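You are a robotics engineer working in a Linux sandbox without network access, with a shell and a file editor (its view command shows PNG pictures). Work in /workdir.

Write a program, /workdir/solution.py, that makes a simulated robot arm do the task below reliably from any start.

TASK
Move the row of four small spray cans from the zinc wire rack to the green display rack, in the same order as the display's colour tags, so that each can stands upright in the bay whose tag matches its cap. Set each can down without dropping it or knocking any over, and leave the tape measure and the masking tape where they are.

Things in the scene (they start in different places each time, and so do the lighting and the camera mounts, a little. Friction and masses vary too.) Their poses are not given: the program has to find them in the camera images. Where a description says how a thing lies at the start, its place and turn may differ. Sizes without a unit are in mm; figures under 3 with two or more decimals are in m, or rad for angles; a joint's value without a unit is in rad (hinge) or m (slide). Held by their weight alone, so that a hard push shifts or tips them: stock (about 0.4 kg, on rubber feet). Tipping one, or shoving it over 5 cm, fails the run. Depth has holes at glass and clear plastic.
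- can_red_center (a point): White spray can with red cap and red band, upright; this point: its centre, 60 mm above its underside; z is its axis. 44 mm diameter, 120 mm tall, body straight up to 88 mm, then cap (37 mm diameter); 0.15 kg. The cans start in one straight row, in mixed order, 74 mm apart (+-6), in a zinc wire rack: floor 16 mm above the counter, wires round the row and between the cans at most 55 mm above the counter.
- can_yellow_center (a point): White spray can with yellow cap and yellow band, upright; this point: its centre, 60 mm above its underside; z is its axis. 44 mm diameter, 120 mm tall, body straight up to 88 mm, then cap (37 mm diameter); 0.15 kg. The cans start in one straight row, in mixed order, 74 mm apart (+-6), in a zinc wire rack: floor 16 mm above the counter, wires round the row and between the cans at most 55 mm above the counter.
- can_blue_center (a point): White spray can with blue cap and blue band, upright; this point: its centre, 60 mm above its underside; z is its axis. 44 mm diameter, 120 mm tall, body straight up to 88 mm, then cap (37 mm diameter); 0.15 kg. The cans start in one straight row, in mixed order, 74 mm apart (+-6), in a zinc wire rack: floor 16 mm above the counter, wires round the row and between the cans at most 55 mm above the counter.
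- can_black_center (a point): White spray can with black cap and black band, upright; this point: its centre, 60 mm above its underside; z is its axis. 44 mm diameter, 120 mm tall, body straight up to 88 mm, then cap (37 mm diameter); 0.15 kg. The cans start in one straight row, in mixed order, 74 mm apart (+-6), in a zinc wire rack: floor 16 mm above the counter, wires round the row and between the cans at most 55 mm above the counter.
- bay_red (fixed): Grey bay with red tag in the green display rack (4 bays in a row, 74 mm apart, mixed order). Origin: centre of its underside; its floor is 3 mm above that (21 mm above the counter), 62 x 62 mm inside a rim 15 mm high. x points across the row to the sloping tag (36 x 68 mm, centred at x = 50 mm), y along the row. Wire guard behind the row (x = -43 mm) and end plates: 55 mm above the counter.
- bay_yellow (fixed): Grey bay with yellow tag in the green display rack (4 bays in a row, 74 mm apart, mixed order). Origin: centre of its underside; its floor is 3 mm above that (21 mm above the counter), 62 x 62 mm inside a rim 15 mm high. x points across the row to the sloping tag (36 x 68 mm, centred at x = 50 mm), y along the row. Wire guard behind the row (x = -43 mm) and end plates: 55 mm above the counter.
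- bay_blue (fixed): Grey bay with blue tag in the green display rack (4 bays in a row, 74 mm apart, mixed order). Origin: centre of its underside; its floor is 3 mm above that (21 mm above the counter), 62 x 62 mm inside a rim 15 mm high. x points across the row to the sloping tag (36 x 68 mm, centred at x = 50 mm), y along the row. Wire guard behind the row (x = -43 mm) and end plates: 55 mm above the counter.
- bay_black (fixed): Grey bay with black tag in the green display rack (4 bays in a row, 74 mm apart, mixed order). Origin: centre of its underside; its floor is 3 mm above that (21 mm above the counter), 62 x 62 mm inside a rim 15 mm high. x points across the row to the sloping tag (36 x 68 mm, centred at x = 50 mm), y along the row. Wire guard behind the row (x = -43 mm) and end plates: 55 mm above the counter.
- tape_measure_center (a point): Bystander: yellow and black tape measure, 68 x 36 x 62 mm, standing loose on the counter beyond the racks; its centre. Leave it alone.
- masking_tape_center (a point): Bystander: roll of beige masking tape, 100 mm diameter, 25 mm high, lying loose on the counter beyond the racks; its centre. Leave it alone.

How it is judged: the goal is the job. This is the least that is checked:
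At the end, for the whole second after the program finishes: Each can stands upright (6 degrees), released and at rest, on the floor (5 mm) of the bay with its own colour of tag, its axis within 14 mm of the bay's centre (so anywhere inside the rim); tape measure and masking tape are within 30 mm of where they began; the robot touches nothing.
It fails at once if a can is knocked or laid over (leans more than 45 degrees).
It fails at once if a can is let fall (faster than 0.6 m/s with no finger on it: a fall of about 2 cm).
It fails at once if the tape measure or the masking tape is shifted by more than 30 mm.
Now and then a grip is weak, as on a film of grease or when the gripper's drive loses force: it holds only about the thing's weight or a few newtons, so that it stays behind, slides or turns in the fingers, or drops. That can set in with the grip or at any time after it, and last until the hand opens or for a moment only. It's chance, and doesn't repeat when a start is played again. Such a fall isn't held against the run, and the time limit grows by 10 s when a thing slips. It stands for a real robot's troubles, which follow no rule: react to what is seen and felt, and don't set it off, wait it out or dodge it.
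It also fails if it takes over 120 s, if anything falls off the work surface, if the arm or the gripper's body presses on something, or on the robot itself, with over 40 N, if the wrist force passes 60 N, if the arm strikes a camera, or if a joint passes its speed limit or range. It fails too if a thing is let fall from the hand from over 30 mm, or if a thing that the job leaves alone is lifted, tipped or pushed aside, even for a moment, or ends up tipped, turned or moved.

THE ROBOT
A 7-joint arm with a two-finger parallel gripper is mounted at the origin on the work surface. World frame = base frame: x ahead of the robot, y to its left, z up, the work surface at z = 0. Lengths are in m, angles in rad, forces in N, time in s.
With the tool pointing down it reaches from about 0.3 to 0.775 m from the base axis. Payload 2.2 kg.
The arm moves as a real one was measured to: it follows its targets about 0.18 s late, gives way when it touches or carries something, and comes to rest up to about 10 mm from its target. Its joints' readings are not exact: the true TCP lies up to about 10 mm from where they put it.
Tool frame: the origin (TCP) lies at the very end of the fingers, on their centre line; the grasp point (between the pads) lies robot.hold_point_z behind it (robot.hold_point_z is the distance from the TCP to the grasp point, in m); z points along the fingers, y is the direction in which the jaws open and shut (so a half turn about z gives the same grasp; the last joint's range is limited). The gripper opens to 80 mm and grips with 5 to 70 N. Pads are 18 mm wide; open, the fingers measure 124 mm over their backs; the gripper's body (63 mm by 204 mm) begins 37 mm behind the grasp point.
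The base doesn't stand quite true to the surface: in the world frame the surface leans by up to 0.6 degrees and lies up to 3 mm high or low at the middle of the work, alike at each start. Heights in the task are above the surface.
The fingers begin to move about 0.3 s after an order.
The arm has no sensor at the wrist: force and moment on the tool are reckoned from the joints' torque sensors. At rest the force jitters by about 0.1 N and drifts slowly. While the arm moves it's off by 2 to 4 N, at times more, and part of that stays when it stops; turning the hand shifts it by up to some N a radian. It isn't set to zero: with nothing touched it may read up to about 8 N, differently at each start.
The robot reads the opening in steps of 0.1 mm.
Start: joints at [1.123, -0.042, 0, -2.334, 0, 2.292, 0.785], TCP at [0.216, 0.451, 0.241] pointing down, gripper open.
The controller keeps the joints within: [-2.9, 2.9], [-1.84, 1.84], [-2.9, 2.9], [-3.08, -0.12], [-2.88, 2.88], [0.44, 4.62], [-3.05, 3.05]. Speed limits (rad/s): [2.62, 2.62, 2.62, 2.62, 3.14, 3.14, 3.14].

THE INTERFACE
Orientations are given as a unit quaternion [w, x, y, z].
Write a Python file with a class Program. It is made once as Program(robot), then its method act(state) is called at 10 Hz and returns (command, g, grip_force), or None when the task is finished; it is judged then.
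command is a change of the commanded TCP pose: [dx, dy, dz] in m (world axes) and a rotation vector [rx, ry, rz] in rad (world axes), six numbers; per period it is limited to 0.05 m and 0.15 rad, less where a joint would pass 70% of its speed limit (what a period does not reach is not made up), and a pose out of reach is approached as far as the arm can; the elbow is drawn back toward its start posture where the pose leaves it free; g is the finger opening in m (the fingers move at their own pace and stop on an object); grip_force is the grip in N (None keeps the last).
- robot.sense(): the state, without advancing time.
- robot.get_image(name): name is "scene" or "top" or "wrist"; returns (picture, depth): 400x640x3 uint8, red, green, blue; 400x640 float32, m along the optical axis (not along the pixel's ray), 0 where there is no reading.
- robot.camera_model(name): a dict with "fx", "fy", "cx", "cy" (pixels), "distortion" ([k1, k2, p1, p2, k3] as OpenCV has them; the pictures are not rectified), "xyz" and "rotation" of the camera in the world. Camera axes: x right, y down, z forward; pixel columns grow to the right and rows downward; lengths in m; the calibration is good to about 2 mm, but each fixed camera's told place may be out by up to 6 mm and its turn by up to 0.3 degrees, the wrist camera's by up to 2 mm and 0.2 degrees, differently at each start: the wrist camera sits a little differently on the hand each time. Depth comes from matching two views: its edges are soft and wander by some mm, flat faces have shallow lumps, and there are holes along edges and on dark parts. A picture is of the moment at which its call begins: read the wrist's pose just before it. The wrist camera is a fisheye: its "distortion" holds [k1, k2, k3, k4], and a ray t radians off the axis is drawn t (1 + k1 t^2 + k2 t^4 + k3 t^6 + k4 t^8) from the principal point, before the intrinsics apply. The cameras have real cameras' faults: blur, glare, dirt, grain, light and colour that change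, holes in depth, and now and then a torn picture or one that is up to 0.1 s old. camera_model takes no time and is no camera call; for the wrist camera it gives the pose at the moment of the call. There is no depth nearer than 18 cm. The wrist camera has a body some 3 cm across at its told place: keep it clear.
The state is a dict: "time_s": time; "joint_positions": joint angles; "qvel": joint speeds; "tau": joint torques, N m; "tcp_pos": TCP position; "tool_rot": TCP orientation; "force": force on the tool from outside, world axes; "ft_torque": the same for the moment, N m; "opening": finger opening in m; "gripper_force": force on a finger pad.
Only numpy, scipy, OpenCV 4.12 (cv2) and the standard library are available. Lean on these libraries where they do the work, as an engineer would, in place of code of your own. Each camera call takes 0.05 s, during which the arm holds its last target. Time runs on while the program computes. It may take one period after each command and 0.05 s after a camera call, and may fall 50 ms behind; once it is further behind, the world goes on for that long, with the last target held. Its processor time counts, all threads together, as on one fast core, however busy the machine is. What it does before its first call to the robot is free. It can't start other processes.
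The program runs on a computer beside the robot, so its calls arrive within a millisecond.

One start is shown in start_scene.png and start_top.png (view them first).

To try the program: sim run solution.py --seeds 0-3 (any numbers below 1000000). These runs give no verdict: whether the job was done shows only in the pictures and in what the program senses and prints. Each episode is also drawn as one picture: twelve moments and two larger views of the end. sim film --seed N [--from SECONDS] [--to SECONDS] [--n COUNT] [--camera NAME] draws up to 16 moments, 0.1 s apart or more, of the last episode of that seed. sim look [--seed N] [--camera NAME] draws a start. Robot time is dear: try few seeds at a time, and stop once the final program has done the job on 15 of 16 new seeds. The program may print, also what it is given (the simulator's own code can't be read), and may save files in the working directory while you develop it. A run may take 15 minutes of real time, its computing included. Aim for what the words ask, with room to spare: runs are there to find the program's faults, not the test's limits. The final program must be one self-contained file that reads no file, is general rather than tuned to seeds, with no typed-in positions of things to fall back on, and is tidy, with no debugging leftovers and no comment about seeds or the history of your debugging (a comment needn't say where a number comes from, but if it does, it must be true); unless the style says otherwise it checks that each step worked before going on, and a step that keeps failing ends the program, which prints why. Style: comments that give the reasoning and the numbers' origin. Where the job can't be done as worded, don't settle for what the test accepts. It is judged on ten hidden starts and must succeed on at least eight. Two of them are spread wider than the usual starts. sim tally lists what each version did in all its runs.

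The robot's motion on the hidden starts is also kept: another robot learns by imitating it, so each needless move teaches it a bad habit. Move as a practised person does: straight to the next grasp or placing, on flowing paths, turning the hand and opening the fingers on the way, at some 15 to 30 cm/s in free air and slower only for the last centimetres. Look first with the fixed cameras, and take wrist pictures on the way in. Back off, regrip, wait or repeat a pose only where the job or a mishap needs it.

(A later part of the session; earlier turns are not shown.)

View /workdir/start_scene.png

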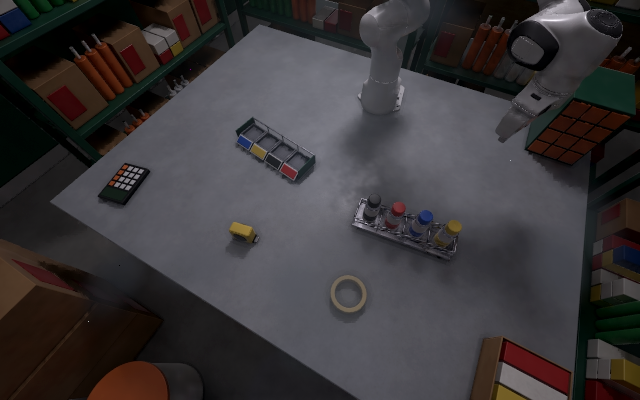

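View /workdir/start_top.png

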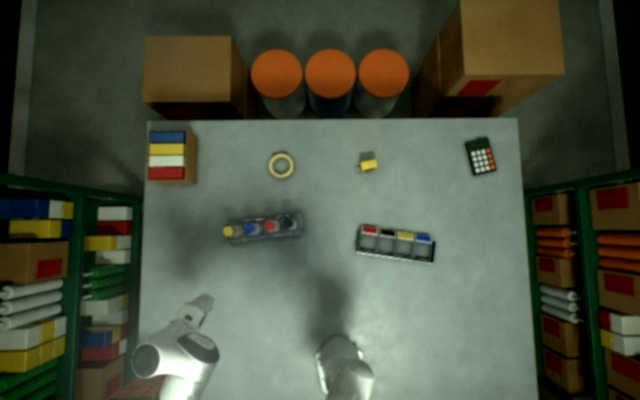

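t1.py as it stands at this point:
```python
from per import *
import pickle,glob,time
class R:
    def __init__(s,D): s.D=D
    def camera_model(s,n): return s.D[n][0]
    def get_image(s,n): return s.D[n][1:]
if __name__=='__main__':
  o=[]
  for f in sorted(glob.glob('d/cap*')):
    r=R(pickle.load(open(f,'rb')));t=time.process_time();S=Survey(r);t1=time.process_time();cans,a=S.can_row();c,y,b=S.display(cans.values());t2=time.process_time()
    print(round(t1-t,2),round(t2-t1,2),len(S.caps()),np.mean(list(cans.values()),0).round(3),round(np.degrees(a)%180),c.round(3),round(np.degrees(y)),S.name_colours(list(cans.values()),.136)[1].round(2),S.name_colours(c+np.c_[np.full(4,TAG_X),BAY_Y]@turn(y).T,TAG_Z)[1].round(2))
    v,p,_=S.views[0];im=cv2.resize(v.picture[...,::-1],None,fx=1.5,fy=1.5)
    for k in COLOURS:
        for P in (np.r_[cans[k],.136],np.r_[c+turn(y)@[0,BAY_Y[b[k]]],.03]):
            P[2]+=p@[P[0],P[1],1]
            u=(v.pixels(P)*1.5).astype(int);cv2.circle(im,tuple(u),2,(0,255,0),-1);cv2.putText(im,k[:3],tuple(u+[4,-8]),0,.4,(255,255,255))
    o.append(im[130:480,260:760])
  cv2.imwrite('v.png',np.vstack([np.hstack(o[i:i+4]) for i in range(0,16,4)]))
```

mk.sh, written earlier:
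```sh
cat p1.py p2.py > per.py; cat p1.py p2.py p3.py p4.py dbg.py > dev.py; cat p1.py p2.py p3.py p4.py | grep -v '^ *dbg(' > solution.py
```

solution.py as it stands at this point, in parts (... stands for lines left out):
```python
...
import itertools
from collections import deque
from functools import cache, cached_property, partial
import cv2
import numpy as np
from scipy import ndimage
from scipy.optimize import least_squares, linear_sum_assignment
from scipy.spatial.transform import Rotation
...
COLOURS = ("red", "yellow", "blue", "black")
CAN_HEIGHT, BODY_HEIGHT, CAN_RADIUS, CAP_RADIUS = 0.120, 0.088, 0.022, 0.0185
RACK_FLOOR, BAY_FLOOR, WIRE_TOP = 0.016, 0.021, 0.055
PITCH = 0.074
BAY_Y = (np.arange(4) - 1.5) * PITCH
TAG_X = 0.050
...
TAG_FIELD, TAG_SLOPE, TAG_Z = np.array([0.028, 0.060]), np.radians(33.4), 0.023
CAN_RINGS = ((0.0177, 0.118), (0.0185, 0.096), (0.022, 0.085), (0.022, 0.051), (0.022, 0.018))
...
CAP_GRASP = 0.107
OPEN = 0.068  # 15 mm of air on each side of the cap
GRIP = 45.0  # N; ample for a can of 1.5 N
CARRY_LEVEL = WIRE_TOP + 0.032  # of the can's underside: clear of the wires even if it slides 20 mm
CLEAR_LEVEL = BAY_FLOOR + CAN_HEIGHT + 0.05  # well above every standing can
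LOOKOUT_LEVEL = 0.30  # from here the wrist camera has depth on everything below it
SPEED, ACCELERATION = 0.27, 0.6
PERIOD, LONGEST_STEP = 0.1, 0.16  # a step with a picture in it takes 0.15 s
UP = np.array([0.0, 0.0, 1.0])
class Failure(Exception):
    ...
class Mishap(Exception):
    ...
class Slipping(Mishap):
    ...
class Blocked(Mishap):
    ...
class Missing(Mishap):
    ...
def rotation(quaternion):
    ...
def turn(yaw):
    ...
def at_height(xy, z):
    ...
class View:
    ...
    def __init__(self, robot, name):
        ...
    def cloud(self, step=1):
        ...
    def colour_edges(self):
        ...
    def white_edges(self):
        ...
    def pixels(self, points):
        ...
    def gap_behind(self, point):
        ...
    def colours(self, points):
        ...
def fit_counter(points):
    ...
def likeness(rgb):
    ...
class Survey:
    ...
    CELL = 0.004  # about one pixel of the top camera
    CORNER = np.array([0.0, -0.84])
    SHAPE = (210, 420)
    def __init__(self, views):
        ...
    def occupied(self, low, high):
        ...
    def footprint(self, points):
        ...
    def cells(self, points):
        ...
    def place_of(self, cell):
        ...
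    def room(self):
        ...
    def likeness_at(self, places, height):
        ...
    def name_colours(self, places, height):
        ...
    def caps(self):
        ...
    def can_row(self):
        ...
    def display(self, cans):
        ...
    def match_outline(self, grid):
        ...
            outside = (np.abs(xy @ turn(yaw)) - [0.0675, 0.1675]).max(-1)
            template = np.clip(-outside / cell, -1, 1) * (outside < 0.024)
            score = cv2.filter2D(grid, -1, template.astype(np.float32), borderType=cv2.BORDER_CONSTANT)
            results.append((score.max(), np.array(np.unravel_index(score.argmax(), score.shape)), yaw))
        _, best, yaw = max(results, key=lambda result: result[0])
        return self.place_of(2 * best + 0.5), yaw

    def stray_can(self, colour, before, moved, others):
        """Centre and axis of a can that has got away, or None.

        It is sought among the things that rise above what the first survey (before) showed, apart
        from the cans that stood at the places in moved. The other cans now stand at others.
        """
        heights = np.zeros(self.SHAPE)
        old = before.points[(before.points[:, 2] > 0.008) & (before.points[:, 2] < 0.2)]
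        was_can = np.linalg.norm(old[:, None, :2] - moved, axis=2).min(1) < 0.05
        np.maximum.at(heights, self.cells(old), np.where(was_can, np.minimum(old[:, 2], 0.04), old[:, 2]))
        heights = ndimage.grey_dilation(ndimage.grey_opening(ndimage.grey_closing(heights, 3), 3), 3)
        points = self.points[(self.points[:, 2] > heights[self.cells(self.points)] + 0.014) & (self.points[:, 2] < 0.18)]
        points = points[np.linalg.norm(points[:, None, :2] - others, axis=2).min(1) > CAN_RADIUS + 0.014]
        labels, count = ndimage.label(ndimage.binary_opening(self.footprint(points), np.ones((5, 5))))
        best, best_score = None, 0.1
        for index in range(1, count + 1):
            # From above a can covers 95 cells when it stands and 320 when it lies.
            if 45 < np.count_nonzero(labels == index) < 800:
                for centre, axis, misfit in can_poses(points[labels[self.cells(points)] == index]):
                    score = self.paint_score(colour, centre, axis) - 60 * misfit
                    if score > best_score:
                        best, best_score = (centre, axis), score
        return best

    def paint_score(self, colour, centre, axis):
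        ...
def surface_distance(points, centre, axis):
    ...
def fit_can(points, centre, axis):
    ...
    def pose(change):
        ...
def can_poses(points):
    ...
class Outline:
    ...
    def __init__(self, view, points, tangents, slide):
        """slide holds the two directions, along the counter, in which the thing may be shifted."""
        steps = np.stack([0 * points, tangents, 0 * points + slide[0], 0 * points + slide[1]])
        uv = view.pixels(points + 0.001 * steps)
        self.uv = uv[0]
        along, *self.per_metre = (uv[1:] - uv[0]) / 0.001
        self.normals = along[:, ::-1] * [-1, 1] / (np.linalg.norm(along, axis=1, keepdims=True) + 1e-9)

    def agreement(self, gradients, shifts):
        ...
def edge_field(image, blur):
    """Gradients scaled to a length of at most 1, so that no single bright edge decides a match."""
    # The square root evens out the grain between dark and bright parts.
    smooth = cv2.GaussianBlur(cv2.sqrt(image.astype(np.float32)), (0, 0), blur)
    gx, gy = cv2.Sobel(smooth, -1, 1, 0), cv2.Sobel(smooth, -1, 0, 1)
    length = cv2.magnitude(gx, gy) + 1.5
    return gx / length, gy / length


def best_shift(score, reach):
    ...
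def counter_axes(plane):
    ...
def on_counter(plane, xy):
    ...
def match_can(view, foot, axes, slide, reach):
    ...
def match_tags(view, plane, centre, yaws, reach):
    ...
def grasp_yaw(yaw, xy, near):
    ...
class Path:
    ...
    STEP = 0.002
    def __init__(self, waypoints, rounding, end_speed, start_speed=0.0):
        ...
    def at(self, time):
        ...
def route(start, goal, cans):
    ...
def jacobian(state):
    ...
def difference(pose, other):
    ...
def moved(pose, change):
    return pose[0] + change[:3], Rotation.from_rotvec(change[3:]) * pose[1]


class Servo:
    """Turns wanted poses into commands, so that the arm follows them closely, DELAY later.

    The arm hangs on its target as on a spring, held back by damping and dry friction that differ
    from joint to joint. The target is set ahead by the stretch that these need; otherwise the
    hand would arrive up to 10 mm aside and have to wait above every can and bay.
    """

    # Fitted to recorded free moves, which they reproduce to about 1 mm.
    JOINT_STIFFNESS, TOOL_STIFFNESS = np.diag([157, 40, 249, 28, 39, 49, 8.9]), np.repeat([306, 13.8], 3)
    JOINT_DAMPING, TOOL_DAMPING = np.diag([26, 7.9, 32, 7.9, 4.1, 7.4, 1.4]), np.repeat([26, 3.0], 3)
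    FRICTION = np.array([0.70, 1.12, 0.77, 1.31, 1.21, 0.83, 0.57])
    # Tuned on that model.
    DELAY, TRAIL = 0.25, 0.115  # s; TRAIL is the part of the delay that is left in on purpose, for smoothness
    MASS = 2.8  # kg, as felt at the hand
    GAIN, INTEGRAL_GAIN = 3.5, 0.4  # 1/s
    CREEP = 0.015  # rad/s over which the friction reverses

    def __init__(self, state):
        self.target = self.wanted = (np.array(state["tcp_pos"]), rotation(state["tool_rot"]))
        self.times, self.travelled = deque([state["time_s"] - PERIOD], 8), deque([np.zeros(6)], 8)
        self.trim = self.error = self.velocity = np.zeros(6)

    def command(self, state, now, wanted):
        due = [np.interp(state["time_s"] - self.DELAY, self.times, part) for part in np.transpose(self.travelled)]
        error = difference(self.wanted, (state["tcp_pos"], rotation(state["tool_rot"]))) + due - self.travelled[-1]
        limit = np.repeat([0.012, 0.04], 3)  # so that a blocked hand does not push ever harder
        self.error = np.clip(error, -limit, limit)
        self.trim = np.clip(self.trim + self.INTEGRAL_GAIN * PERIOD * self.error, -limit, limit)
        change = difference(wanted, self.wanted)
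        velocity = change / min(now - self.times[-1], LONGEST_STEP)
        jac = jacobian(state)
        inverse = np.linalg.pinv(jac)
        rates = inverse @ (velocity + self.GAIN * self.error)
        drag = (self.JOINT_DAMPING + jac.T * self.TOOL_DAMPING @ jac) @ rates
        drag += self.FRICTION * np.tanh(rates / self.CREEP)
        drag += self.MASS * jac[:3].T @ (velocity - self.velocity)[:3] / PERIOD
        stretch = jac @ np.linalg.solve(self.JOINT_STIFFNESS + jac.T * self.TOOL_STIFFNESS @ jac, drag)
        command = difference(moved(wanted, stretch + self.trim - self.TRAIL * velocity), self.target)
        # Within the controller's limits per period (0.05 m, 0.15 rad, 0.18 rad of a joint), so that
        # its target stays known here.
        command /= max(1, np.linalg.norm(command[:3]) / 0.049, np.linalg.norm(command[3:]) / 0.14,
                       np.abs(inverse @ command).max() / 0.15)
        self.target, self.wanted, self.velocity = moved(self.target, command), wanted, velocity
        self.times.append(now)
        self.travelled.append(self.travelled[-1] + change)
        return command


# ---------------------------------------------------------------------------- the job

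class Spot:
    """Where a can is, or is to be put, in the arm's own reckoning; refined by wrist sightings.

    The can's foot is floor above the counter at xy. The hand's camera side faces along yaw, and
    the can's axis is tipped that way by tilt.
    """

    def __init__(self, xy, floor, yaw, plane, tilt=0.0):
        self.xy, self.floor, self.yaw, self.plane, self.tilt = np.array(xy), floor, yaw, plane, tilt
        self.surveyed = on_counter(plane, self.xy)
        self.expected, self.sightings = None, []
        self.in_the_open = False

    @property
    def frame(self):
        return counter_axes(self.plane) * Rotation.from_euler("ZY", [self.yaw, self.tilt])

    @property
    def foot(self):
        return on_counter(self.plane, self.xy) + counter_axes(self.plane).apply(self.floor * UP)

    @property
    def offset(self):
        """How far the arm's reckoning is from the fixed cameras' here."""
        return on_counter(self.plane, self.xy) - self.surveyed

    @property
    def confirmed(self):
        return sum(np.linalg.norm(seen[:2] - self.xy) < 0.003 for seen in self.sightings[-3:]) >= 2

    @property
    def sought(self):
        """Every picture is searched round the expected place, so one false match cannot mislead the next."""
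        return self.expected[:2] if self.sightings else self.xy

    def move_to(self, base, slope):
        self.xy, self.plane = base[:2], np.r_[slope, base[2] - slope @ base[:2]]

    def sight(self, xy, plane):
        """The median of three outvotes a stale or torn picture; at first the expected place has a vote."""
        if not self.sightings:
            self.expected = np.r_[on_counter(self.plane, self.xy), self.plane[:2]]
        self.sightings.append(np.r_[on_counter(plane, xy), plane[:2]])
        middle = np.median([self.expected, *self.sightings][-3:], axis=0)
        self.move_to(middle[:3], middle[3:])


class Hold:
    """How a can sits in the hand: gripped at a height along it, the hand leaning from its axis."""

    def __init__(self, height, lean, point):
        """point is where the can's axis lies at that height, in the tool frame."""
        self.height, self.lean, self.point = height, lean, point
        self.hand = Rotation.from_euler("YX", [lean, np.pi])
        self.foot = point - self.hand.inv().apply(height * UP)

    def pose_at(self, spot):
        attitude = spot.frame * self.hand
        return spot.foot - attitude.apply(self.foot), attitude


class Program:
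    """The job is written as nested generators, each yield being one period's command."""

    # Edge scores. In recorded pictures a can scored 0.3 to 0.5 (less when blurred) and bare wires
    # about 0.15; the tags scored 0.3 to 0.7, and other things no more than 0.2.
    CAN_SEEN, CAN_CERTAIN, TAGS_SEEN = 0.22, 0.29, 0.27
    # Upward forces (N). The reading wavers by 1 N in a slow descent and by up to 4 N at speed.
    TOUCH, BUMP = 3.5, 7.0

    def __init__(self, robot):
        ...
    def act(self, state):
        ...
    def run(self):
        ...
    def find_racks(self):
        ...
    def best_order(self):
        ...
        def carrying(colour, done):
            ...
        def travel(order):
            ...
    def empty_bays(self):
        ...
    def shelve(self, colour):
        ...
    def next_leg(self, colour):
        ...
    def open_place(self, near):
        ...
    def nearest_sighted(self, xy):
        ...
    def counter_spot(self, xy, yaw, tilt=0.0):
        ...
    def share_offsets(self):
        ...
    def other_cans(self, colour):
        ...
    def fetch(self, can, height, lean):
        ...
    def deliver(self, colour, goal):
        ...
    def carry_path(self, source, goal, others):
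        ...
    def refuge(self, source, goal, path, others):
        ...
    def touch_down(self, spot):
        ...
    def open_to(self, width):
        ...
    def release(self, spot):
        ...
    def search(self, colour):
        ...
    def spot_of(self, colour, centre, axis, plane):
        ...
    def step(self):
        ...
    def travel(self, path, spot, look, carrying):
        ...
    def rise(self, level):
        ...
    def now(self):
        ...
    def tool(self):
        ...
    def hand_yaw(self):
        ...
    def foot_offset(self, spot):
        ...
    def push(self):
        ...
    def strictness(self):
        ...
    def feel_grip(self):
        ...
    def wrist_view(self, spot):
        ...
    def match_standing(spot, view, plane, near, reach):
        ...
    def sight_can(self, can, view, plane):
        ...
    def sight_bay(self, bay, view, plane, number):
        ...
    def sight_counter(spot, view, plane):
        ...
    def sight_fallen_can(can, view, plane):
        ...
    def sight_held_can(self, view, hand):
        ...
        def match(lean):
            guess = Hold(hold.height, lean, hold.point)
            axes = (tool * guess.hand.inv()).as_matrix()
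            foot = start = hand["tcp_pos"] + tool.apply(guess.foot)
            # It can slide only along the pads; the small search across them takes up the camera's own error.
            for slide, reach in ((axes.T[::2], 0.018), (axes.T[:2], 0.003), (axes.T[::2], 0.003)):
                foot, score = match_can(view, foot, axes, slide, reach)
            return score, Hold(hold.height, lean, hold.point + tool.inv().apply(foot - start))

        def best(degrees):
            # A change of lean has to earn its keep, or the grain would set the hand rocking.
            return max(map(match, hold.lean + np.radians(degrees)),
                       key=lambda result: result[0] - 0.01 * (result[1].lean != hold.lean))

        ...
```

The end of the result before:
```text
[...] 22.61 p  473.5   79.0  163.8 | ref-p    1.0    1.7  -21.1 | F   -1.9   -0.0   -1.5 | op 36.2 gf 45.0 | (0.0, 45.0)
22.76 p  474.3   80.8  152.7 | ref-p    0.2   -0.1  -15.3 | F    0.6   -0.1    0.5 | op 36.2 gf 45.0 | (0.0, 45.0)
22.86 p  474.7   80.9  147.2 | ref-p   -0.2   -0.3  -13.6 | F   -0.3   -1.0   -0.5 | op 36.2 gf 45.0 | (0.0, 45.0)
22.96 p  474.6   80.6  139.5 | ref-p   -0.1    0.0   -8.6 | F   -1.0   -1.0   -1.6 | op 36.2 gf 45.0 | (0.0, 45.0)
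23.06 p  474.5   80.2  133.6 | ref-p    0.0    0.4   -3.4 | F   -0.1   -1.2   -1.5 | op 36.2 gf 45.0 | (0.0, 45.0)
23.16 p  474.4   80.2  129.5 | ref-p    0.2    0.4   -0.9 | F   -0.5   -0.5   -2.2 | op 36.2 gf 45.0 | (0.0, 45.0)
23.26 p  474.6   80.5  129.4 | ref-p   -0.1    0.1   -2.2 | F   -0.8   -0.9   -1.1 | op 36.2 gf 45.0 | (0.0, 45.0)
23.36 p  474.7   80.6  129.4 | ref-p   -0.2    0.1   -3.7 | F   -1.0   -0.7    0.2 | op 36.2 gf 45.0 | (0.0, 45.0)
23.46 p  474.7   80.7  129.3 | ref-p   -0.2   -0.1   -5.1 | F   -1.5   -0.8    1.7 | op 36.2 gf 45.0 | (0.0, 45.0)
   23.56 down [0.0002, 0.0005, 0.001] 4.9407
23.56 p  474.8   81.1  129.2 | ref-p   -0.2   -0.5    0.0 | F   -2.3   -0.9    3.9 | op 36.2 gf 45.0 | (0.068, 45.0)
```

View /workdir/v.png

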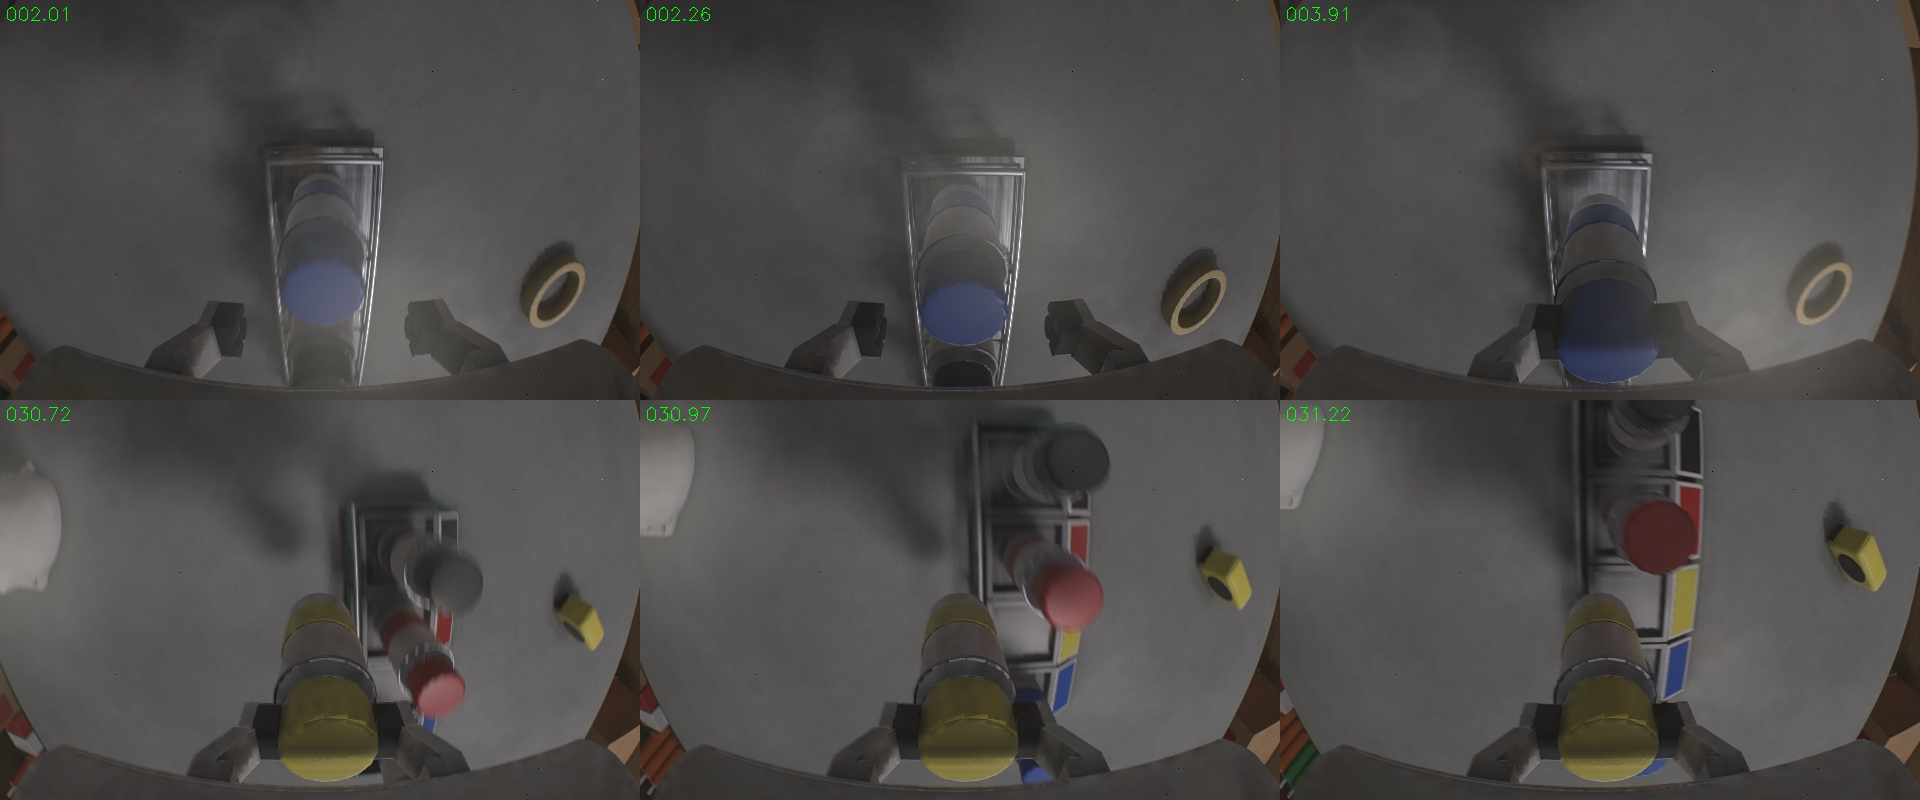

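```bash
cd /workdir; cat > t8.py <<'E'
import solution as S
from solution import *
from t1 import R
import pickle,glob,re,sys
I=[]
for d in glob.glob('d/r*'):
    cur=[]
    s=Survey([View(R(pickle.load(open(f,'rb'))),n) for f,n in ((d+'/000.00_scene.pkl','scene'),(d+'/000.05_top.pkl','top'))]);c,yaw,_=s.display(s.can_row()[0].values())
    for l in open(d+'/log'):
        m=re.match(r' +([\d.]+) (can|bay) (\[.*?\])',l)
        if m: cur.append(m)
        elif re.search(' hold | down ',l) and cur:
            I+=[(d+'/%06.2f_wrist.pkl'%float(m[1]),m[2],np.array(eval(cur[-1][3])),c,yaw) for m in cur];cur=[]
a,b=map(float,sys.argv[1:])
def ef(image,blur):
    sm=cv2.GaussianBlur(cv2.sqrt(image.astype(np.float32)),(0,0),blur);gx,gy=cv2.Sobel(sm,-1,1,0),cv2.Sobel(sm,-1,0,1);L=cv2.magnitude(gx,gy);L=L+a*cv2.blur(L,(61,61))+b;return gx/L,gy/L
S.edge_field=ef
o={k:[] for k in ('can ok','can bad','can off','bay ok','bay bad','bay off')}
for f,k,xy,c,yaw in I:
    v=View(R(pickle.load(open(f,'rb'))),'wrist');p=v.cloud(8);pl=fit_counter(p[np.linalg.norm(p[:,:2]-xy,axis=1)<.25])
    if k=='can':
        sp=Spot(xy,.016,1.5,pl);x,s=Program.match_standing(sp,v,pl,xy,.024);o['can off'].append(Program.match_standing(sp,v,pl,xy+[0,.037],.018)[1]);o['bay off'].append(match_tags(v,pl,xy,[0],.027)[2])
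    else:
        al=turn(yaw)@[0,BAY_Y[np.abs(BAY_Y-(xy-c)[1]).argmin()]];x,_,s=match_tags(v,pl,xy-al,[yaw],.027);x=x+al
    o[k+(' ok' if np.linalg.norm(x-xy)<.005 else ' bad')].append(s)
print(a,b,*['\n %s %d %s'%(k,len(x),np.percentile(x,[0,3,10,50,90,100]).round(2)) for k,x in o.items() if x])
E
for p in "0 1.5" "0.5 0.3" "1 0.2" "0.25 0.3"; do OPENBLAS_NUM_THREADS=1 python3 t8.py $p & done; wait
```

View /workdir/v2.png

```text
0.5 0.3 
 can ok 130 [0.22 0.26 0.29 0.41 0.49 0.56] 
 can bad 5 [0.22 0.23 0.24 0.26 0.32 0.33] 
 can off 135 [0.11 0.13 0.17 0.23 0.28 0.3 ] 
 bay ok 91 [0.21 0.23 0.3  0.51 0.69 0.76] 
 bay bad 7 [0.16 0.17 0.19 0.22 0.33 0.36] 
 bay off 135 [0.04 0.07 0.09 0.13 0.19 0.31]
0.25 0.3 
 can ok 130 [0.3  0.33 0.37 0.5  0.58 0.65] 
 can bad 5 [0.3  0.31 0.31 0.34 0.39 0.4 ] 
 can off 135 [0.15 0.17 0.22 0.31 0.35 0.39] 
 bay ok 89 [0.23 0.26 0.36 0.55 0.76 0.82] 
 bay bad 9 [0.17 0.19 0.22 0.25 0.37 0.41] 
 bay off 135 [0.05 0.09 0.1  0.15 0.22 0.35]
0.0 1.5 
 can ok 124 [0.14 0.16 0.2  0.32 0.42 0.55] 
 can bad 11 [0.1  0.1  0.11 0.18 0.25 0.26] 
 can off 135 [0.05 0.08 0.11 0.19 0.25 0.29] 
 bay ok 92 [0.17 0.22 0.28 0.49 0.71 0.79] 
 bay bad 6 [0.14 0.15 0.17 0.21 0.31 0.33] 
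 bay off 135 [0.03 0.05 0.07 0.11 0.17 0.27]
1.0 0.2 
 can ok 129 [0.15 0.19 0.22 0.3  0.38 0.46] 
 can bad 6 [0.15 0.15 0.17 0.2  0.24 0.25] 
 can off 135 [0.08 0.09 0.11 0.17 0.2  0.22] 
 bay ok 93 [0.14 0.19 0.23 0.45 0.63 0.7 ] 
 bay bad 5 [0.18 0.19 0.19 0.24 0.28 0.3 ] 
 bay off 135 [0.04 0.06 0.08 0.12 0.17 0.26]
```

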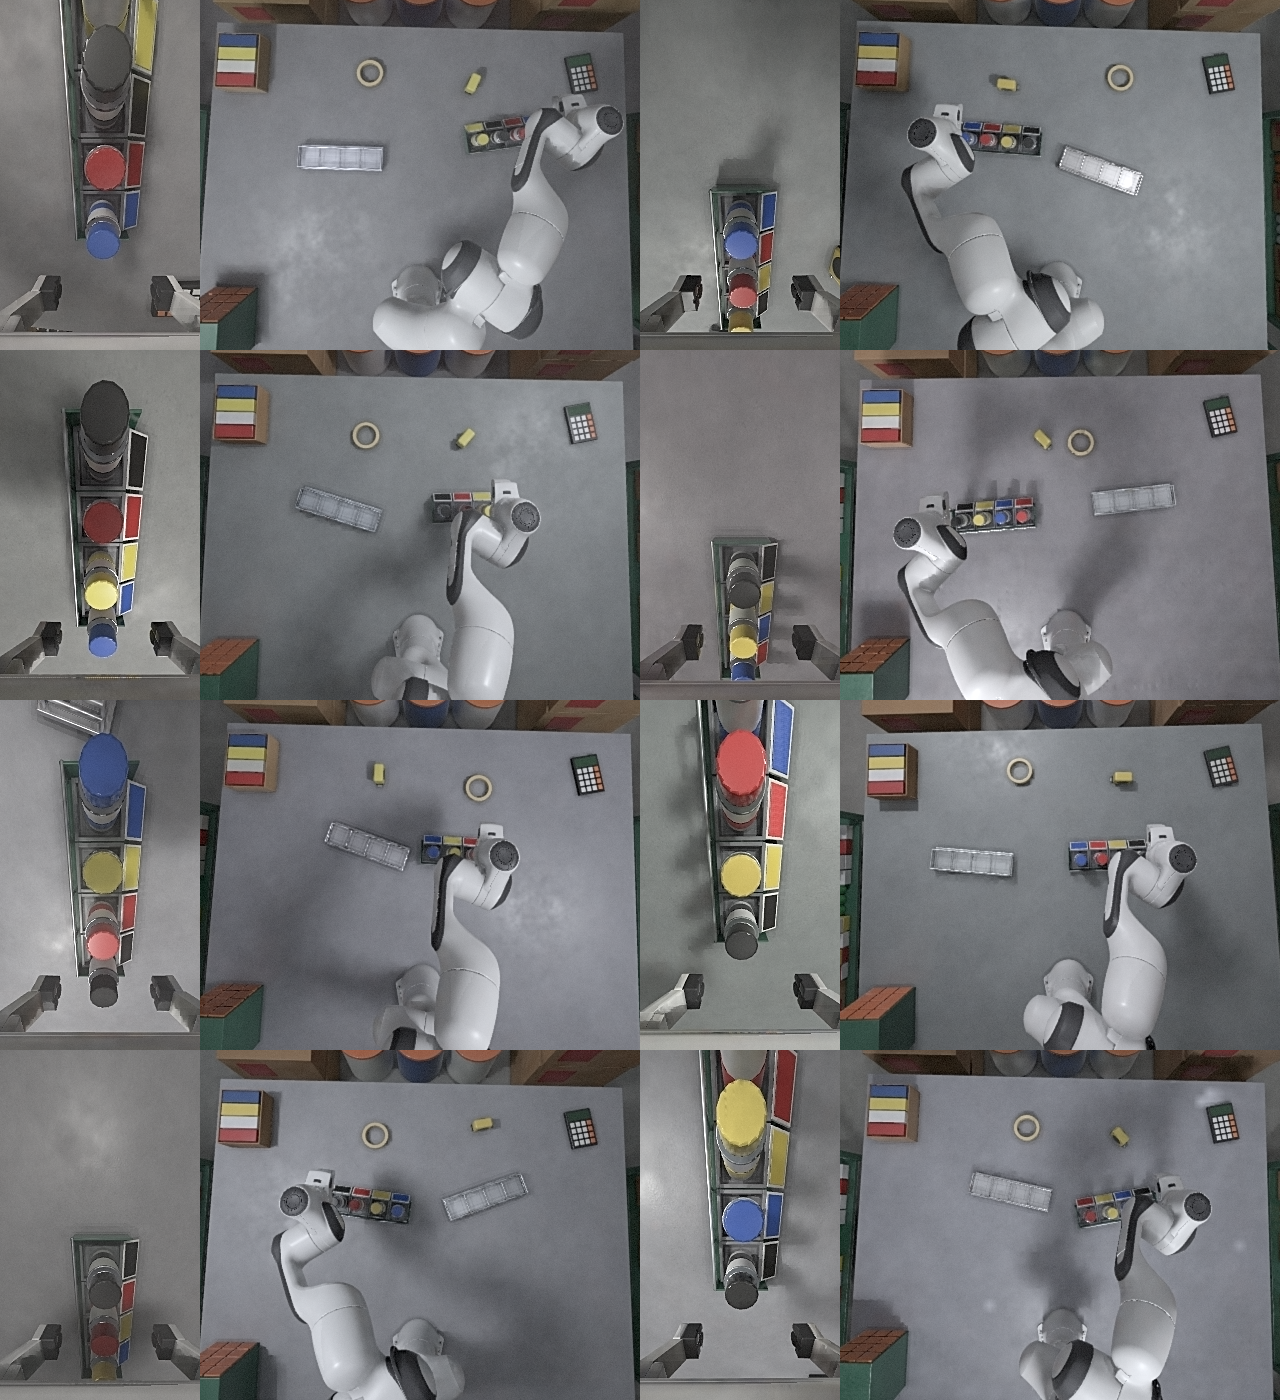

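```bash
cd /workdir; python3 - <<'E'
s=open('p2.py').read()
s=s.replace("""    length = cv2.magnitude(gx, gy) + 1.5
""","""    length = cv2.magnitude(gx, gy)
    # An edge counts by how it stands out from its surroundings, so glare and dim light matter little.
    length += 0.5 * cv2.blur(length, (61, 61)) + 0.3
""").replace("slide holds the two directions, along the counter, in which","slide holds the two directions in which")
open('p2.py','w').write(s)
s=open('p4.py').read()
a=s.index("    # Edge scores.");b=s.index("    # Upward forces")
s=s[:a]+"""    # Edge scores. In recorded pictures most true matches of a can scored 0.3 to 0.5, most false
    # ones 0.17 to 0.28; for the tags the figures were 0.3 to 0.7 and 0.1 to 0.2.
    CAN_SEEN, CAN_CERTAIN, TAGS_SEEN = 0.27, 0.35, 0.25
"""+s[b:]
s=s.replace("""            return max(map(match, hold.lean + np.radians(degrees)),
                       key=lambda result: result[0] - 0.01 * (""","""            margin = 0.01 if self.slipping else 0.03
            return max(map(match, hold.lean + np.radians(degrees)),
                       key=lambda result: result[0] - margin * (""").replace("has to earn its keep, or","must fit clearly better, or")
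s=s.replace("""            return score, Hold(hold.height, lean, hold.point + tool.inv().apply(foot - start))
""","""            point = hold.point + tool.inv().apply(foot - start)
            point[2] = max(point[2], self.first_hold.point[2])  # it does not slide upward
            return score, Hold(hold.height, lean, point)
""")
open('p4.py','w').write(s)
s=open('p1.py').read()
s=s.replace("""        points = self.points[(self.points[:, 2] > heights[self.cells(self.points)] + 0.014) & (self.points[:, 2] < 0.18)]
""","""        points = self.points[self.points[:, 2] < 0.18]
        points = points[points[:, 2] > heights[self.cells(points)] + 0.014]
""").replace("before, moved, others)","before, slots, others)").replace("at the places in moved.","at slots.").replace("- moved, axis","- slots, axis")
open('p1.py','w').write(s)
E
sh mk.sh; OPENBLAS_NUM_THREADS=1 python3 t1.py; OPENBLAS_NUM_THREADS=1 python3 mock.py 2 | tail -2; awk 'length>120' solution.py; grep -n dbg solution.py; wc -l solution.py; sed -n '/^class Program/,/---- sensing/p' solution.py
```

```text
   release 30.4 black [ 0.573 -0.164  0.016] tilt 0.4 low 0.0163
   t 30.4 lowest 0.007 [-1.21 -0.52 -0.73 -2.82 -0.41  1.84 -1.87] [ 1.12  0.74  0.17 -2.01  1.07  3.06  0.74] 0.97
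1175 solution.py
class Program:
    """The job is written as nested generators, each yield being one period's command."""

    # Edge scores. In recorded pictures most true matches of a can scored 0.3 to 0.5, most false
    # ones 0.17 to 0.28; for the tags the figures were 0.3 to 0.7 and 0.1 to 0.2.
    CAN_SEEN, CAN_CERTAIN, TAGS_SEEN = 0.27, 0.35, 0.25
    # Upward forces (N). The reading wavers by 1 N in a slow descent and by up to 4 N at speed.
    TOUCH, BUMP = 3.5, 7.0

    def __init__(self, robot):
        self.robot = robot
        self.state = self.servo = self.pushes = None
        self.position = self.attitude = None  # the wanted pose of the TCP
        self.opening = OPEN
        self.steered = np.zeros(3)  # how far sightings have moved the hand off its planned path
        self.survey = self.display_yaw = self.bay_numbers = None
        self.cans, self.bays = {}, {}  # spots by colour
        self.slots = []  # the spots in the wire rack
        self.hold = self.first_hold = None  # as last seen, and as it was when the fingers closed
        self.slipping = False
        self.between_fingers = None  # the spot of a can just let go of
        self.steps = self.run()

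    def act(self, state):
        self.state = state
        try:
            return next(self.steps, None)
        except Failure as failure:
            print("Giving up:", failure)
            return None

    # ---- overall plan

    def run(self):
        self.servo = Servo(self.state)
        self.position, self.attitude = self.servo.wanted
        self.pushes = deque([self.state["force"][2]], 15)
        yield from self.find_racks()
        to_do = self.best_order()
        for _ in range(3):
            for colour in to_do:
                yield from self.shelve(colour)
            yield from self.rise(CLEAR_LEVEL)
            to_do = self.empty_bays()
            if not to_do:
                print("All four cans stand in their bays.")
                return
            for colour in to_do:
                yield from self.search(colour)
        raise Failure(f"no can is seen standing in the {' or the '.join(to_do)} bay")

    def find_racks(self):
        for _ in range(8):
            self.survey = Survey([View(self.robot, "scene"), View(self.robot, "top")])
            row = self.survey.can_row()
            display = row and self.survey.display(row[0].values())
            if display:
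                break
            yield self.step()
        else:
            raise Failure("the display was not found" if row else "the row of cans was not found")
        (places, row_yaw), (centre, self.display_yaw, self.bay_numbers) = row, display
        plane = np.mean([plane for _, plane, _ in self.survey.views], axis=0)
        # The jaws open across the rows: the 30 mm between two cans is too little for a finger.
        row_yaw = grasp_yaw(row_yaw, np.mean(list(places.values()), axis=0), self.hand_yaw())
        bay_yaw = grasp_yaw(self.display_yaw + np.pi / 2, centre, row_yaw)
        self.cans = {colour: Spot(xy, RACK_FLOOR, row_yaw, plane) for colour, xy in places.items()}
        self.bays = {colour: Spot(centre + turn(self.display_yaw) @ [0, BAY_Y[number]], BAY_FLOOR, bay_yaw, plane)
                     for colour, number in self.bay_numbers.items()}
        self.slots = list(self.cans.values())

    def best_order(self):
        """The order with the least travel, the swerves round standing cans included."""
        @cache
        def carrying(colour, done):
            others = [(self.bays if other in done else self.cans)[other].xy for other in COLOURS if other != colour]
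            return route(self.cans[colour].xy, self.bays[colour].xy, others)[1]

        def travel(order):
            starts = [self.position[:2]] + [self.bays[colour].xy for colour in order]
            return sum(np.linalg.norm(self.cans[colour].xy - starts[i]) + carrying(colour, frozenset(order[:i]))
                       for i, colour in enumerate(order))

        return min(itertools.permutations(COLOURS), key=travel)

    def empty_bays(self):
        """Each can was seen standing when let go. Name the bays that the cameras now see right through."""
        views = [View(self.robot, name) for name in ("scene", "top", "wrist")]
        empty = []
        for colour, bay in self.bays.items():
            bases = (bay.surveyed, bay.surveyed, bay.surveyed + bay.offset)
            gaps = np.array([view.gap_behind(base + (BAY_FLOOR + CAP_GRASP) * UP) for view, base in zip(views, bases)])
            if (gaps > 0.03).any() and not (np.abs(gaps + 0.015) < 0.025).any():
                empty.append(colour)
        return empty

    def shelve(self, colour):
        """Bring one can to its bay: one grasp and one carry, unless something goes wrong."""
        mishaps = 0
        while self.cans[colour] is not self.bays[colour]:
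            height, lean, goal = self.next_leg(colour)
            try:
                yield from self.fetch(self.cans[colour], height, lean)
                yield from self.deliver(colour, goal)
                trouble = None if self.cans[colour] is goal else "it slipped in the fingers and was set down"
            except Mishap as mishap:
                trouble = mishap
            if trouble:
                mishaps += 1
                print(f"The {colour} can: {trouble}.")
                if mishaps > 4:
                    raise Failure(f"five tries at the {colour} can went wrong")
                if isinstance(trouble, Mishap):
                    yield from self.search(colour)

    def next_leg(self, colour):
        """Height and lean at which to grip the can, and where to take it."""
        can = self.cans[colour]
        tilt = np.degrees(abs(can.tilt))
        # Up to 20 degrees of lean the hand's body still clears the cans in the next bays.
        if tilt < 20:
            return CAP_GRASP, -can.tilt, self.bays[colour]
        # A lying can is stood up by a quarter turn of the hand, from 30 degrees one way to 60 the
        # other. That needs room, so a fallen can is first taken to the open counter.
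        if can.in_the_open:
            cap = can.foot + can.frame.apply(CAP_GRASP * UP)
            return CAP_GRASP, -np.sign(can.tilt) * np.radians(60), self.counter_spot(cap[:2], can.yaw)
        xy = self.open_place(can.xy)
        yaw = grasp_yaw(np.arctan2(xy[1], xy[0]) + np.pi / 2, xy, can.yaw)
        if tilt < 55:
            return CAP_GRASP, -can.tilt, self.counter_spot(xy, yaw)
        foot = xy - np.sign(can.tilt) * turn(yaw) @ [CAP_GRASP, 0]
        return CAN_HEIGHT / 2, -can.tilt, self.counter_spot(foot, yaw, np.sign(can.tilt) * np.pi / 2)

    def open_place(self, near):
        """A place at a comfortable reach with plenty of bare counter round it."""
        places = self.survey.place_of(np.moveaxis(np.indices(Survey.SHAPE), 0, -1))
        merit = np.minimum(self.survey.room, 0.22) - 0.1 * np.linalg.norm(places - near, axis=2)
        merit[(np.abs(np.linalg.norm(places, axis=2) - 0.57) > 0.07) | (places[..., 0] < 0.2)] = -np.inf
        return places.reshape(-1, 2)[merit.argmax()]

    def nearest_sighted(self, xy):
        sighted = [spot for spot in self.slots + list(self.bays.values()) if spot.confirmed] or self.slots
        return min(sighted, key=lambda spot: np.linalg.norm(spot.xy - xy))

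    def counter_spot(self, xy, yaw, tilt=0.0):
        spot = Spot(xy, CAN_RADIUS if tilt else 0.0, yaw, self.nearest_sighted(xy).plane, tilt)
        spot.in_the_open = True
        return spot

    def share_offsets(self):
        """The arm's error changes slowly with place: places not yet sighted borrow the nearest one's."""
        for spot in self.slots + list(self.bays.values()):
            if not spot.sightings:
                known = self.nearest_sighted(spot.xy)
                spot.move_to(spot.surveyed + known.offset, known.plane[:2])

    def other_cans(self, colour):
        return np.array([spot.xy for other, spot in self.cans.items() if other != colour])

    # ---- taking and placing

    def fetch(self, can, height, lean):
        self.hold = Hold(height, lean, -self.robot.hold_point_z * UP)
        goal, _ = self.hold.pose_at(can)
        if self.between_fingers is can:
            waypoints = [self.position, goal]
        else:
            level = max(on_counter(can.plane, can.xy)[2] + CLEAR_LEVEL, goal[2] + 0.06)
            waypoints = [self.position, at_height(self.position[:2], max(level, self.position[2])),
                         at_height(goal[:2], level), goal]
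        if not can.tilt:
            look = self.sight_can
        else:
            look = self.sight_counter if can.in_the_open else self.sight_fallen_can
        self.between_fingers = None
        yield from self.travel(Path(waypoints, 0.056, 0.04), can, look, carrying=False)
        # The fingers start 0.3 s after the order, by when the lagging arm has arrived.
        self.opening = 0.0
        for _ in range(15):
            yield self.step()
            if self.state["gripper_force"] > 0.3 * GRIP or self.state["opening"] < CAP_RADIUS:
                break
        if not 2 * CAP_RADIUS - 0.005 < self.state["opening"] < 2 * CAN_RADIUS + 0.005:
            raise Missing("the fingers did not close on it")
        point = can.foot + can.frame.apply(height * UP) - self.state["tcp_pos"]
        # Closing has centred the can between the jaws.
        self.hold = self.first_hold = Hold(height, lean, self.tool().inv().apply(point) * [1, 0, 1])
        self.share_offsets()

    def deliver(self, colour, goal):
        """Carry the held can to the goal and let go; if it slips, to the nearest safe place instead."""
        source, others = self.cans[colour], self.other_cans(colour)
        path = self.carry_path(source, goal, others)
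        self.slipping, bumps = False, 0
        while True:
            if goal is self.bays[colour]:
                look = partial(self.sight_bay, number=self.bay_numbers[colour])
            else:
                look = None if goal is source else self.sight_counter
            try:
                yield from self.travel(path, goal, look, carrying=True)
                yield from self.touch_down(goal)
                break
            except Slipping:
                self.slipping = True
                goal, path = self.refuge(source, goal, path, others)
            except Blocked as blocked:
                # The rim is 12 mm above a bay's floor; a touch well below that is the floor itself.
                if self.foot_offset(goal)[2] < (0.006 if goal is self.bays[colour] else 0.014):
                    break
                bumps += 1
                if bumps > 3:
                    raise Failure(f"the {colour} can cannot be set down: {blocked}")
                goal.sightings.clear()
                end, _ = self.hold.pose_at(goal)
                path = Path([self.position, at_height(self.position[:2], end[2] + 0.07), end], 0.01, 0.02)
        self.cans[colour] = goal
        yield from self.release(goal)

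    def carry_path(self, source, goal, others):
        end, _ = self.hold.pose_at(goal)
        curve, _, clearance = route(self.position[:2], end[:2], others)
        level = CARRY_LEVEL
        if (source.tilt and not source.in_the_open) or clearance < 2 * CAN_RADIUS + 0.014:
            curve, level = np.array([self.position[:2], end[:2]]), CLEAR_LEVEL - 0.02
        counter = np.linspace(*(on_counter(spot.plane, spot.xy)[2] for spot in (source, goal)), len(curve))
        heights = counter + level + CAP_GRASP - self.robot.hold_point_z
        return Path([self.position, *at_height(curve, heights), end], 0.044, 0.02)

    def refuge(self, source, goal, path, others):
        """The soonest place at which a slipping can may be set down, and the path to it."""
        if np.linalg.norm(self.foot_offset(source)[:2]) < 0.012:
            end, _ = self.hold.pose_at(source)
            # The wanted pose has run ahead of the hand: turn back from where the hand is about to be.
            self.position = (self.position + self.state["tcp_pos"]) / 2
            return source, Path([self.position, at_height(end[:2], self.position[2]), end], 0.01, 0.02)
        ahead = path.points[np.linalg.norm(path.points + self.steered - self.position, axis=1).argmin():] + self.steered
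        speed = np.linalg.norm(self.servo.velocity[:3])
        offset = self.nearest_sighted(self.position[:2]).offset
        # Far enough on to brake, with room for the can beside the racks and for the open fingers.
        fit = ((np.linalg.norm(ahead[:, :2] - self.position[:2], axis=1) > 0.05)
               & (np.linalg.norm(ahead[:, :2] - goal.xy, axis=1) > 0.12)
               & (self.survey.room[self.survey.cells(ahead - offset)] > CAN_RADIUS + 0.008)
               & (np.linalg.norm(ahead[:, None, :2] - others, axis=2).min(1) > 0.095))
        if fit.any() and not source.tilt:
            ahead = ahead[:fit.argmax() + 1]
            goal = self.counter_spot(ahead[-1, :2], self.hand_yaw())
            ahead = np.vstack([ahead, self.hold.pose_at(goal)[0]])
            return goal, Path([self.position, *ahead[1:]], 0.03, 0.02, speed)
        return goal, Path([self.position, *ahead[min(1, len(ahead) - 1):]], 0.006, 0.02, speed)

    def touch_down(self, spot):
        """Creep on down until the floor is felt."""
        # The floor's height is known to about 2 mm. With no force 5 mm past it, the can is already
        # standing and a weak grip is sliding down it.
        for _ in range(15):
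            if self.push() > self.TOUCH or self.foot_offset(spot)[2] < -0.005:
                return
            self.position = self.position - 0.0015 * UP
            yield self.step()

    def open_to(self, width):
        """Open the fingers, but wait only until they have passed the given width."""
        self.opening = OPEN
        for _ in range(20):
            if self.state["opening"] > width:
                return
            yield self.step()
        raise Failure("the fingers do not open")

    def release(self, spot):
        """Let go, and see that a can set upright does stand there."""
        self.position = at_height(self.position[:2], self.state["tcp_pos"][2])  # stop pressing
        yield from self.open_to(self.state["opening"] + 0.004)
        self.between_fingers = spot
        self.share_offsets()
        if spot.tilt or abs(self.hold.lean) > np.radians(20):
            return
        for _ in range(3):
            xy, score = self.match_standing(spot, *self.wrist_view(spot), spot.xy, reach=0.015)
            if score > self.CAN_SEEN * self.strictness() and np.linalg.norm(xy - spot.xy) < 0.012:
                return
            yield self.step()
        raise Missing("it does not stand where it was set down")

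    def search(self, colour):
        """Find a can that has got away, once it has stopped rolling."""
        self.opening, self.between_fingers = OPEN, None
        last = self.cans[colour]
        for _ in range(15):
            # Fingers that may still be on the can must be off it before the hand moves.
            if self.state["gripper_force"] < 1 or self.state["opening"] < CAP_RADIUS:
                break
            yield self.step()
        if not last.tilt and last is not self.bays[colour] and np.linalg.norm(self.position[:2] - last.xy) < 0.08:
            # Most likely it has simply stayed behind.
            yield from self.rise(CLEAR_LEVEL - 0.02)
            yield from self.open_to(OPEN - 0.015)
            last.sightings.clear()
            view, plane = self.wrist_view(last)
            xy, score = self.match_standing(last, view, plane, last.xy, reach=0.021)
            if score > self.CAN_CERTAIN:
                last.sight(xy, plane)
                return
        yield from self.rise(LOOKOUT_LEVEL)
        known, previous = self.nearest_sighted(self.position[:2]), None
        offset = known.offset * [1, 1, 0]
        for _ in range(15):
            views = [View(self.robot, name) for name in ("scene", "top", "wrist")]
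            views[2].origin -= offset
            found = Survey(views).stray_can(colour, self.survey, [slot.surveyed[:2] for slot in self.slots],
                                            self.other_cans(colour) - offset[:2])
            if found and previous and np.linalg.norm(found[0] - previous[0]) < 0.005:
                self.cans[colour] = self.spot_of(colour, found[0] + offset, found[1], known.plane)
                return
            previous = found
            for _ in range(3):
                yield self.step()
        raise Failure(f"the {colour} can is not seen at rest anywhere within reach")

    def spot_of(self, colour, centre, axis, plane):
        """The spot of a can found with that centre (z above the counter) and axis."""
        if not 0.28 < np.linalg.norm(centre[:2]) < 0.78:
            raise Failure(f"the {colour} can has rolled out of reach")
        if axis[2] < np.cos(np.radians(12)):
            yaw = grasp_yaw(np.arctan2(axis[1], axis[0]), centre, np.arctan2(centre[1], centre[0]) + np.pi / 2)
            foot = centre - axis * CAN_HEIGHT / 2
            return Spot(foot[:2], foot[2], yaw, plane, np.arctan2(axis[:2] @ turn(yaw)[:, 0], axis[2]))
        # It stands. Depth sees its cap best, and the jaws must open clear of its nearest neighbour.
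        cap = centre + axis * CAN_HEIGHT / 2
        home = min(self.slots + list(self.bays.values()), key=lambda spot: np.linalg.norm(spot.xy - cap[:2]))
        if np.linalg.norm(home.xy - cap[:2]) < 0.016 and abs(cap[2] - CAN_HEIGHT - home.floor) < 0.008:
            if home is self.bays[colour] and axis[2] > np.cos(np.radians(4)):
                return home
            return Spot(cap[:2], home.floor, home.yaw, home.plane)
        dx, dy = min(self.other_cans(colour) - cap[:2], key=np.linalg.norm)
        yaw = np.arctan2(dy, dx) if np.hypot(dx, dy) < 0.11 else self.hand_yaw()
        floor = cap[2] - CAN_HEIGHT
        return Spot(cap[:2], floor if floor > 0.01 else 0.0, grasp_yaw(yaw, cap, self.hand_yaw()), plane)

    # ---- moving

    def step(self):
        """The command for one period toward the wanted pose."""
        self.pushes.append(self.state["force"][2])
        return self.servo.command(self.state, self.now(), (self.position, self.attitude)), self.opening, GRIP

    def travel(self, path, spot, look, carrying):
        """Follow a path that ends with the held can's foot on the spot, steering by the sightings."""
        first, correction = self.attitude, np.zeros(3)
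        # A large turn on a short path sets the pace: at most 0.55 rad/s of tilt and 1 rad/s of yaw.
        turn_time = np.linalg.norm((self.hold.pose_at(spot)[1] * first.inv()).as_rotvec() / [0.55, 0.55, 1])
        pace = 1 / max(1, turn_time * np.max(np.diff(path.shares) / np.diff(path.times)))
        clock = looked = self.now() - PERIOD
        progress = waited = 0.0
        self.steered = np.zeros(3)
        while progress < path.duration:
            offset = self.foot_offset(spot)
            close = np.linalg.norm(offset[:2]) < 0.14 and progress > 0.3 * path.duration
            if carrying and progress > 0:
                self.feel_grip()
            if close and self.servo.velocity[2] < 0 and self.push() > self.BUMP:
                raise Blocked("something is in the way")
            sighting = look and close and (offset[2] > (0.045 if carrying else 0.02) or not spot.confirmed)
            watching = carrying and not close
            if (sighting or watching) and self.now() > looked + (0.2 if sighting or self.slipping else 0.6):
                looked, hand = self.now(), self.robot.sense()
                view, plane = self.wrist_view(spot)
                if sighting:
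                    look(spot, view, plane)
                if carrying:
                    self.sight_held_can(view, hand)
            elapsed, clock = min(self.now() - clock, LONGEST_STEP), self.now()
            goal, last = self.hold.pose_at(spot)
            # A carried can stops 2 mm short: touch_down covers the rest, slowly.
            to_correct = goal + 0.002 * carrying * UP - path.points[-1] - correction
            correction = correction + 0.6 * to_correct
            # The last 2 cm are entered only in line with a spot that two sightings agree on.
            entering = np.linalg.norm(path.at(progress + pace * elapsed)[0] - path.points[-1]) < 0.02
            in_line = spot.confirmed and np.linalg.norm(self.servo.error[:2] + to_correct[:2]) < 0.007
            if look and entering and progress > path.duration / 2 and offset[2] > 0.015 and not in_line:
                waited += elapsed
                if waited > 2.5:
                    raise Blocked("the hand could not be lined up")
            else:
                progress += pace * elapsed
            point, share = path.at(progress)
            self.steered = share * correction
            self.position = point + self.steered
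            self.attitude = Rotation.from_rotvec(share * (last * first.inv()).as_rotvec()) * first
            yield self.step()

    def rise(self, level):
        """Curve up from the present motion to a height above the counter, and come to rest."""
        velocity = self.servo.velocity[:3]
        speed = np.linalg.norm(velocity)
        ahead = self.position + velocity * [1, 1, 0] * speed / (2 * ACCELERATION)
        height = on_counter(self.nearest_sighted(ahead[:2]).plane, ahead[:2])[2] + level
        path = Path([self.position, ahead, at_height(ahead[:2], max(height, ahead[2] + 0.005))], 0.03, 0.08, speed)
        for time in np.arange(PERIOD, path.duration + Servo.DELAY + PERIOD, PERIOD):
            self.position = path.at(time)[0]
            yield self.step()

    # ---- sensing
Traceback (most recent call last):
  File "/workdir/t1.py", line 10, in <module>
    r=R(pickle.load(open(f,'rb')));t=time.process_time();S=Survey(r);t1=time.process_time();cans,a=S.can_row();c,y,b=S.display(cans.values());t2=time.process_time()
                                                           ~~~~~~^^^
  File "/workdir/per.py", line 174, in __init__
    for view in views:
                ^^^^^
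TypeError: 'R' object is not iterable
```

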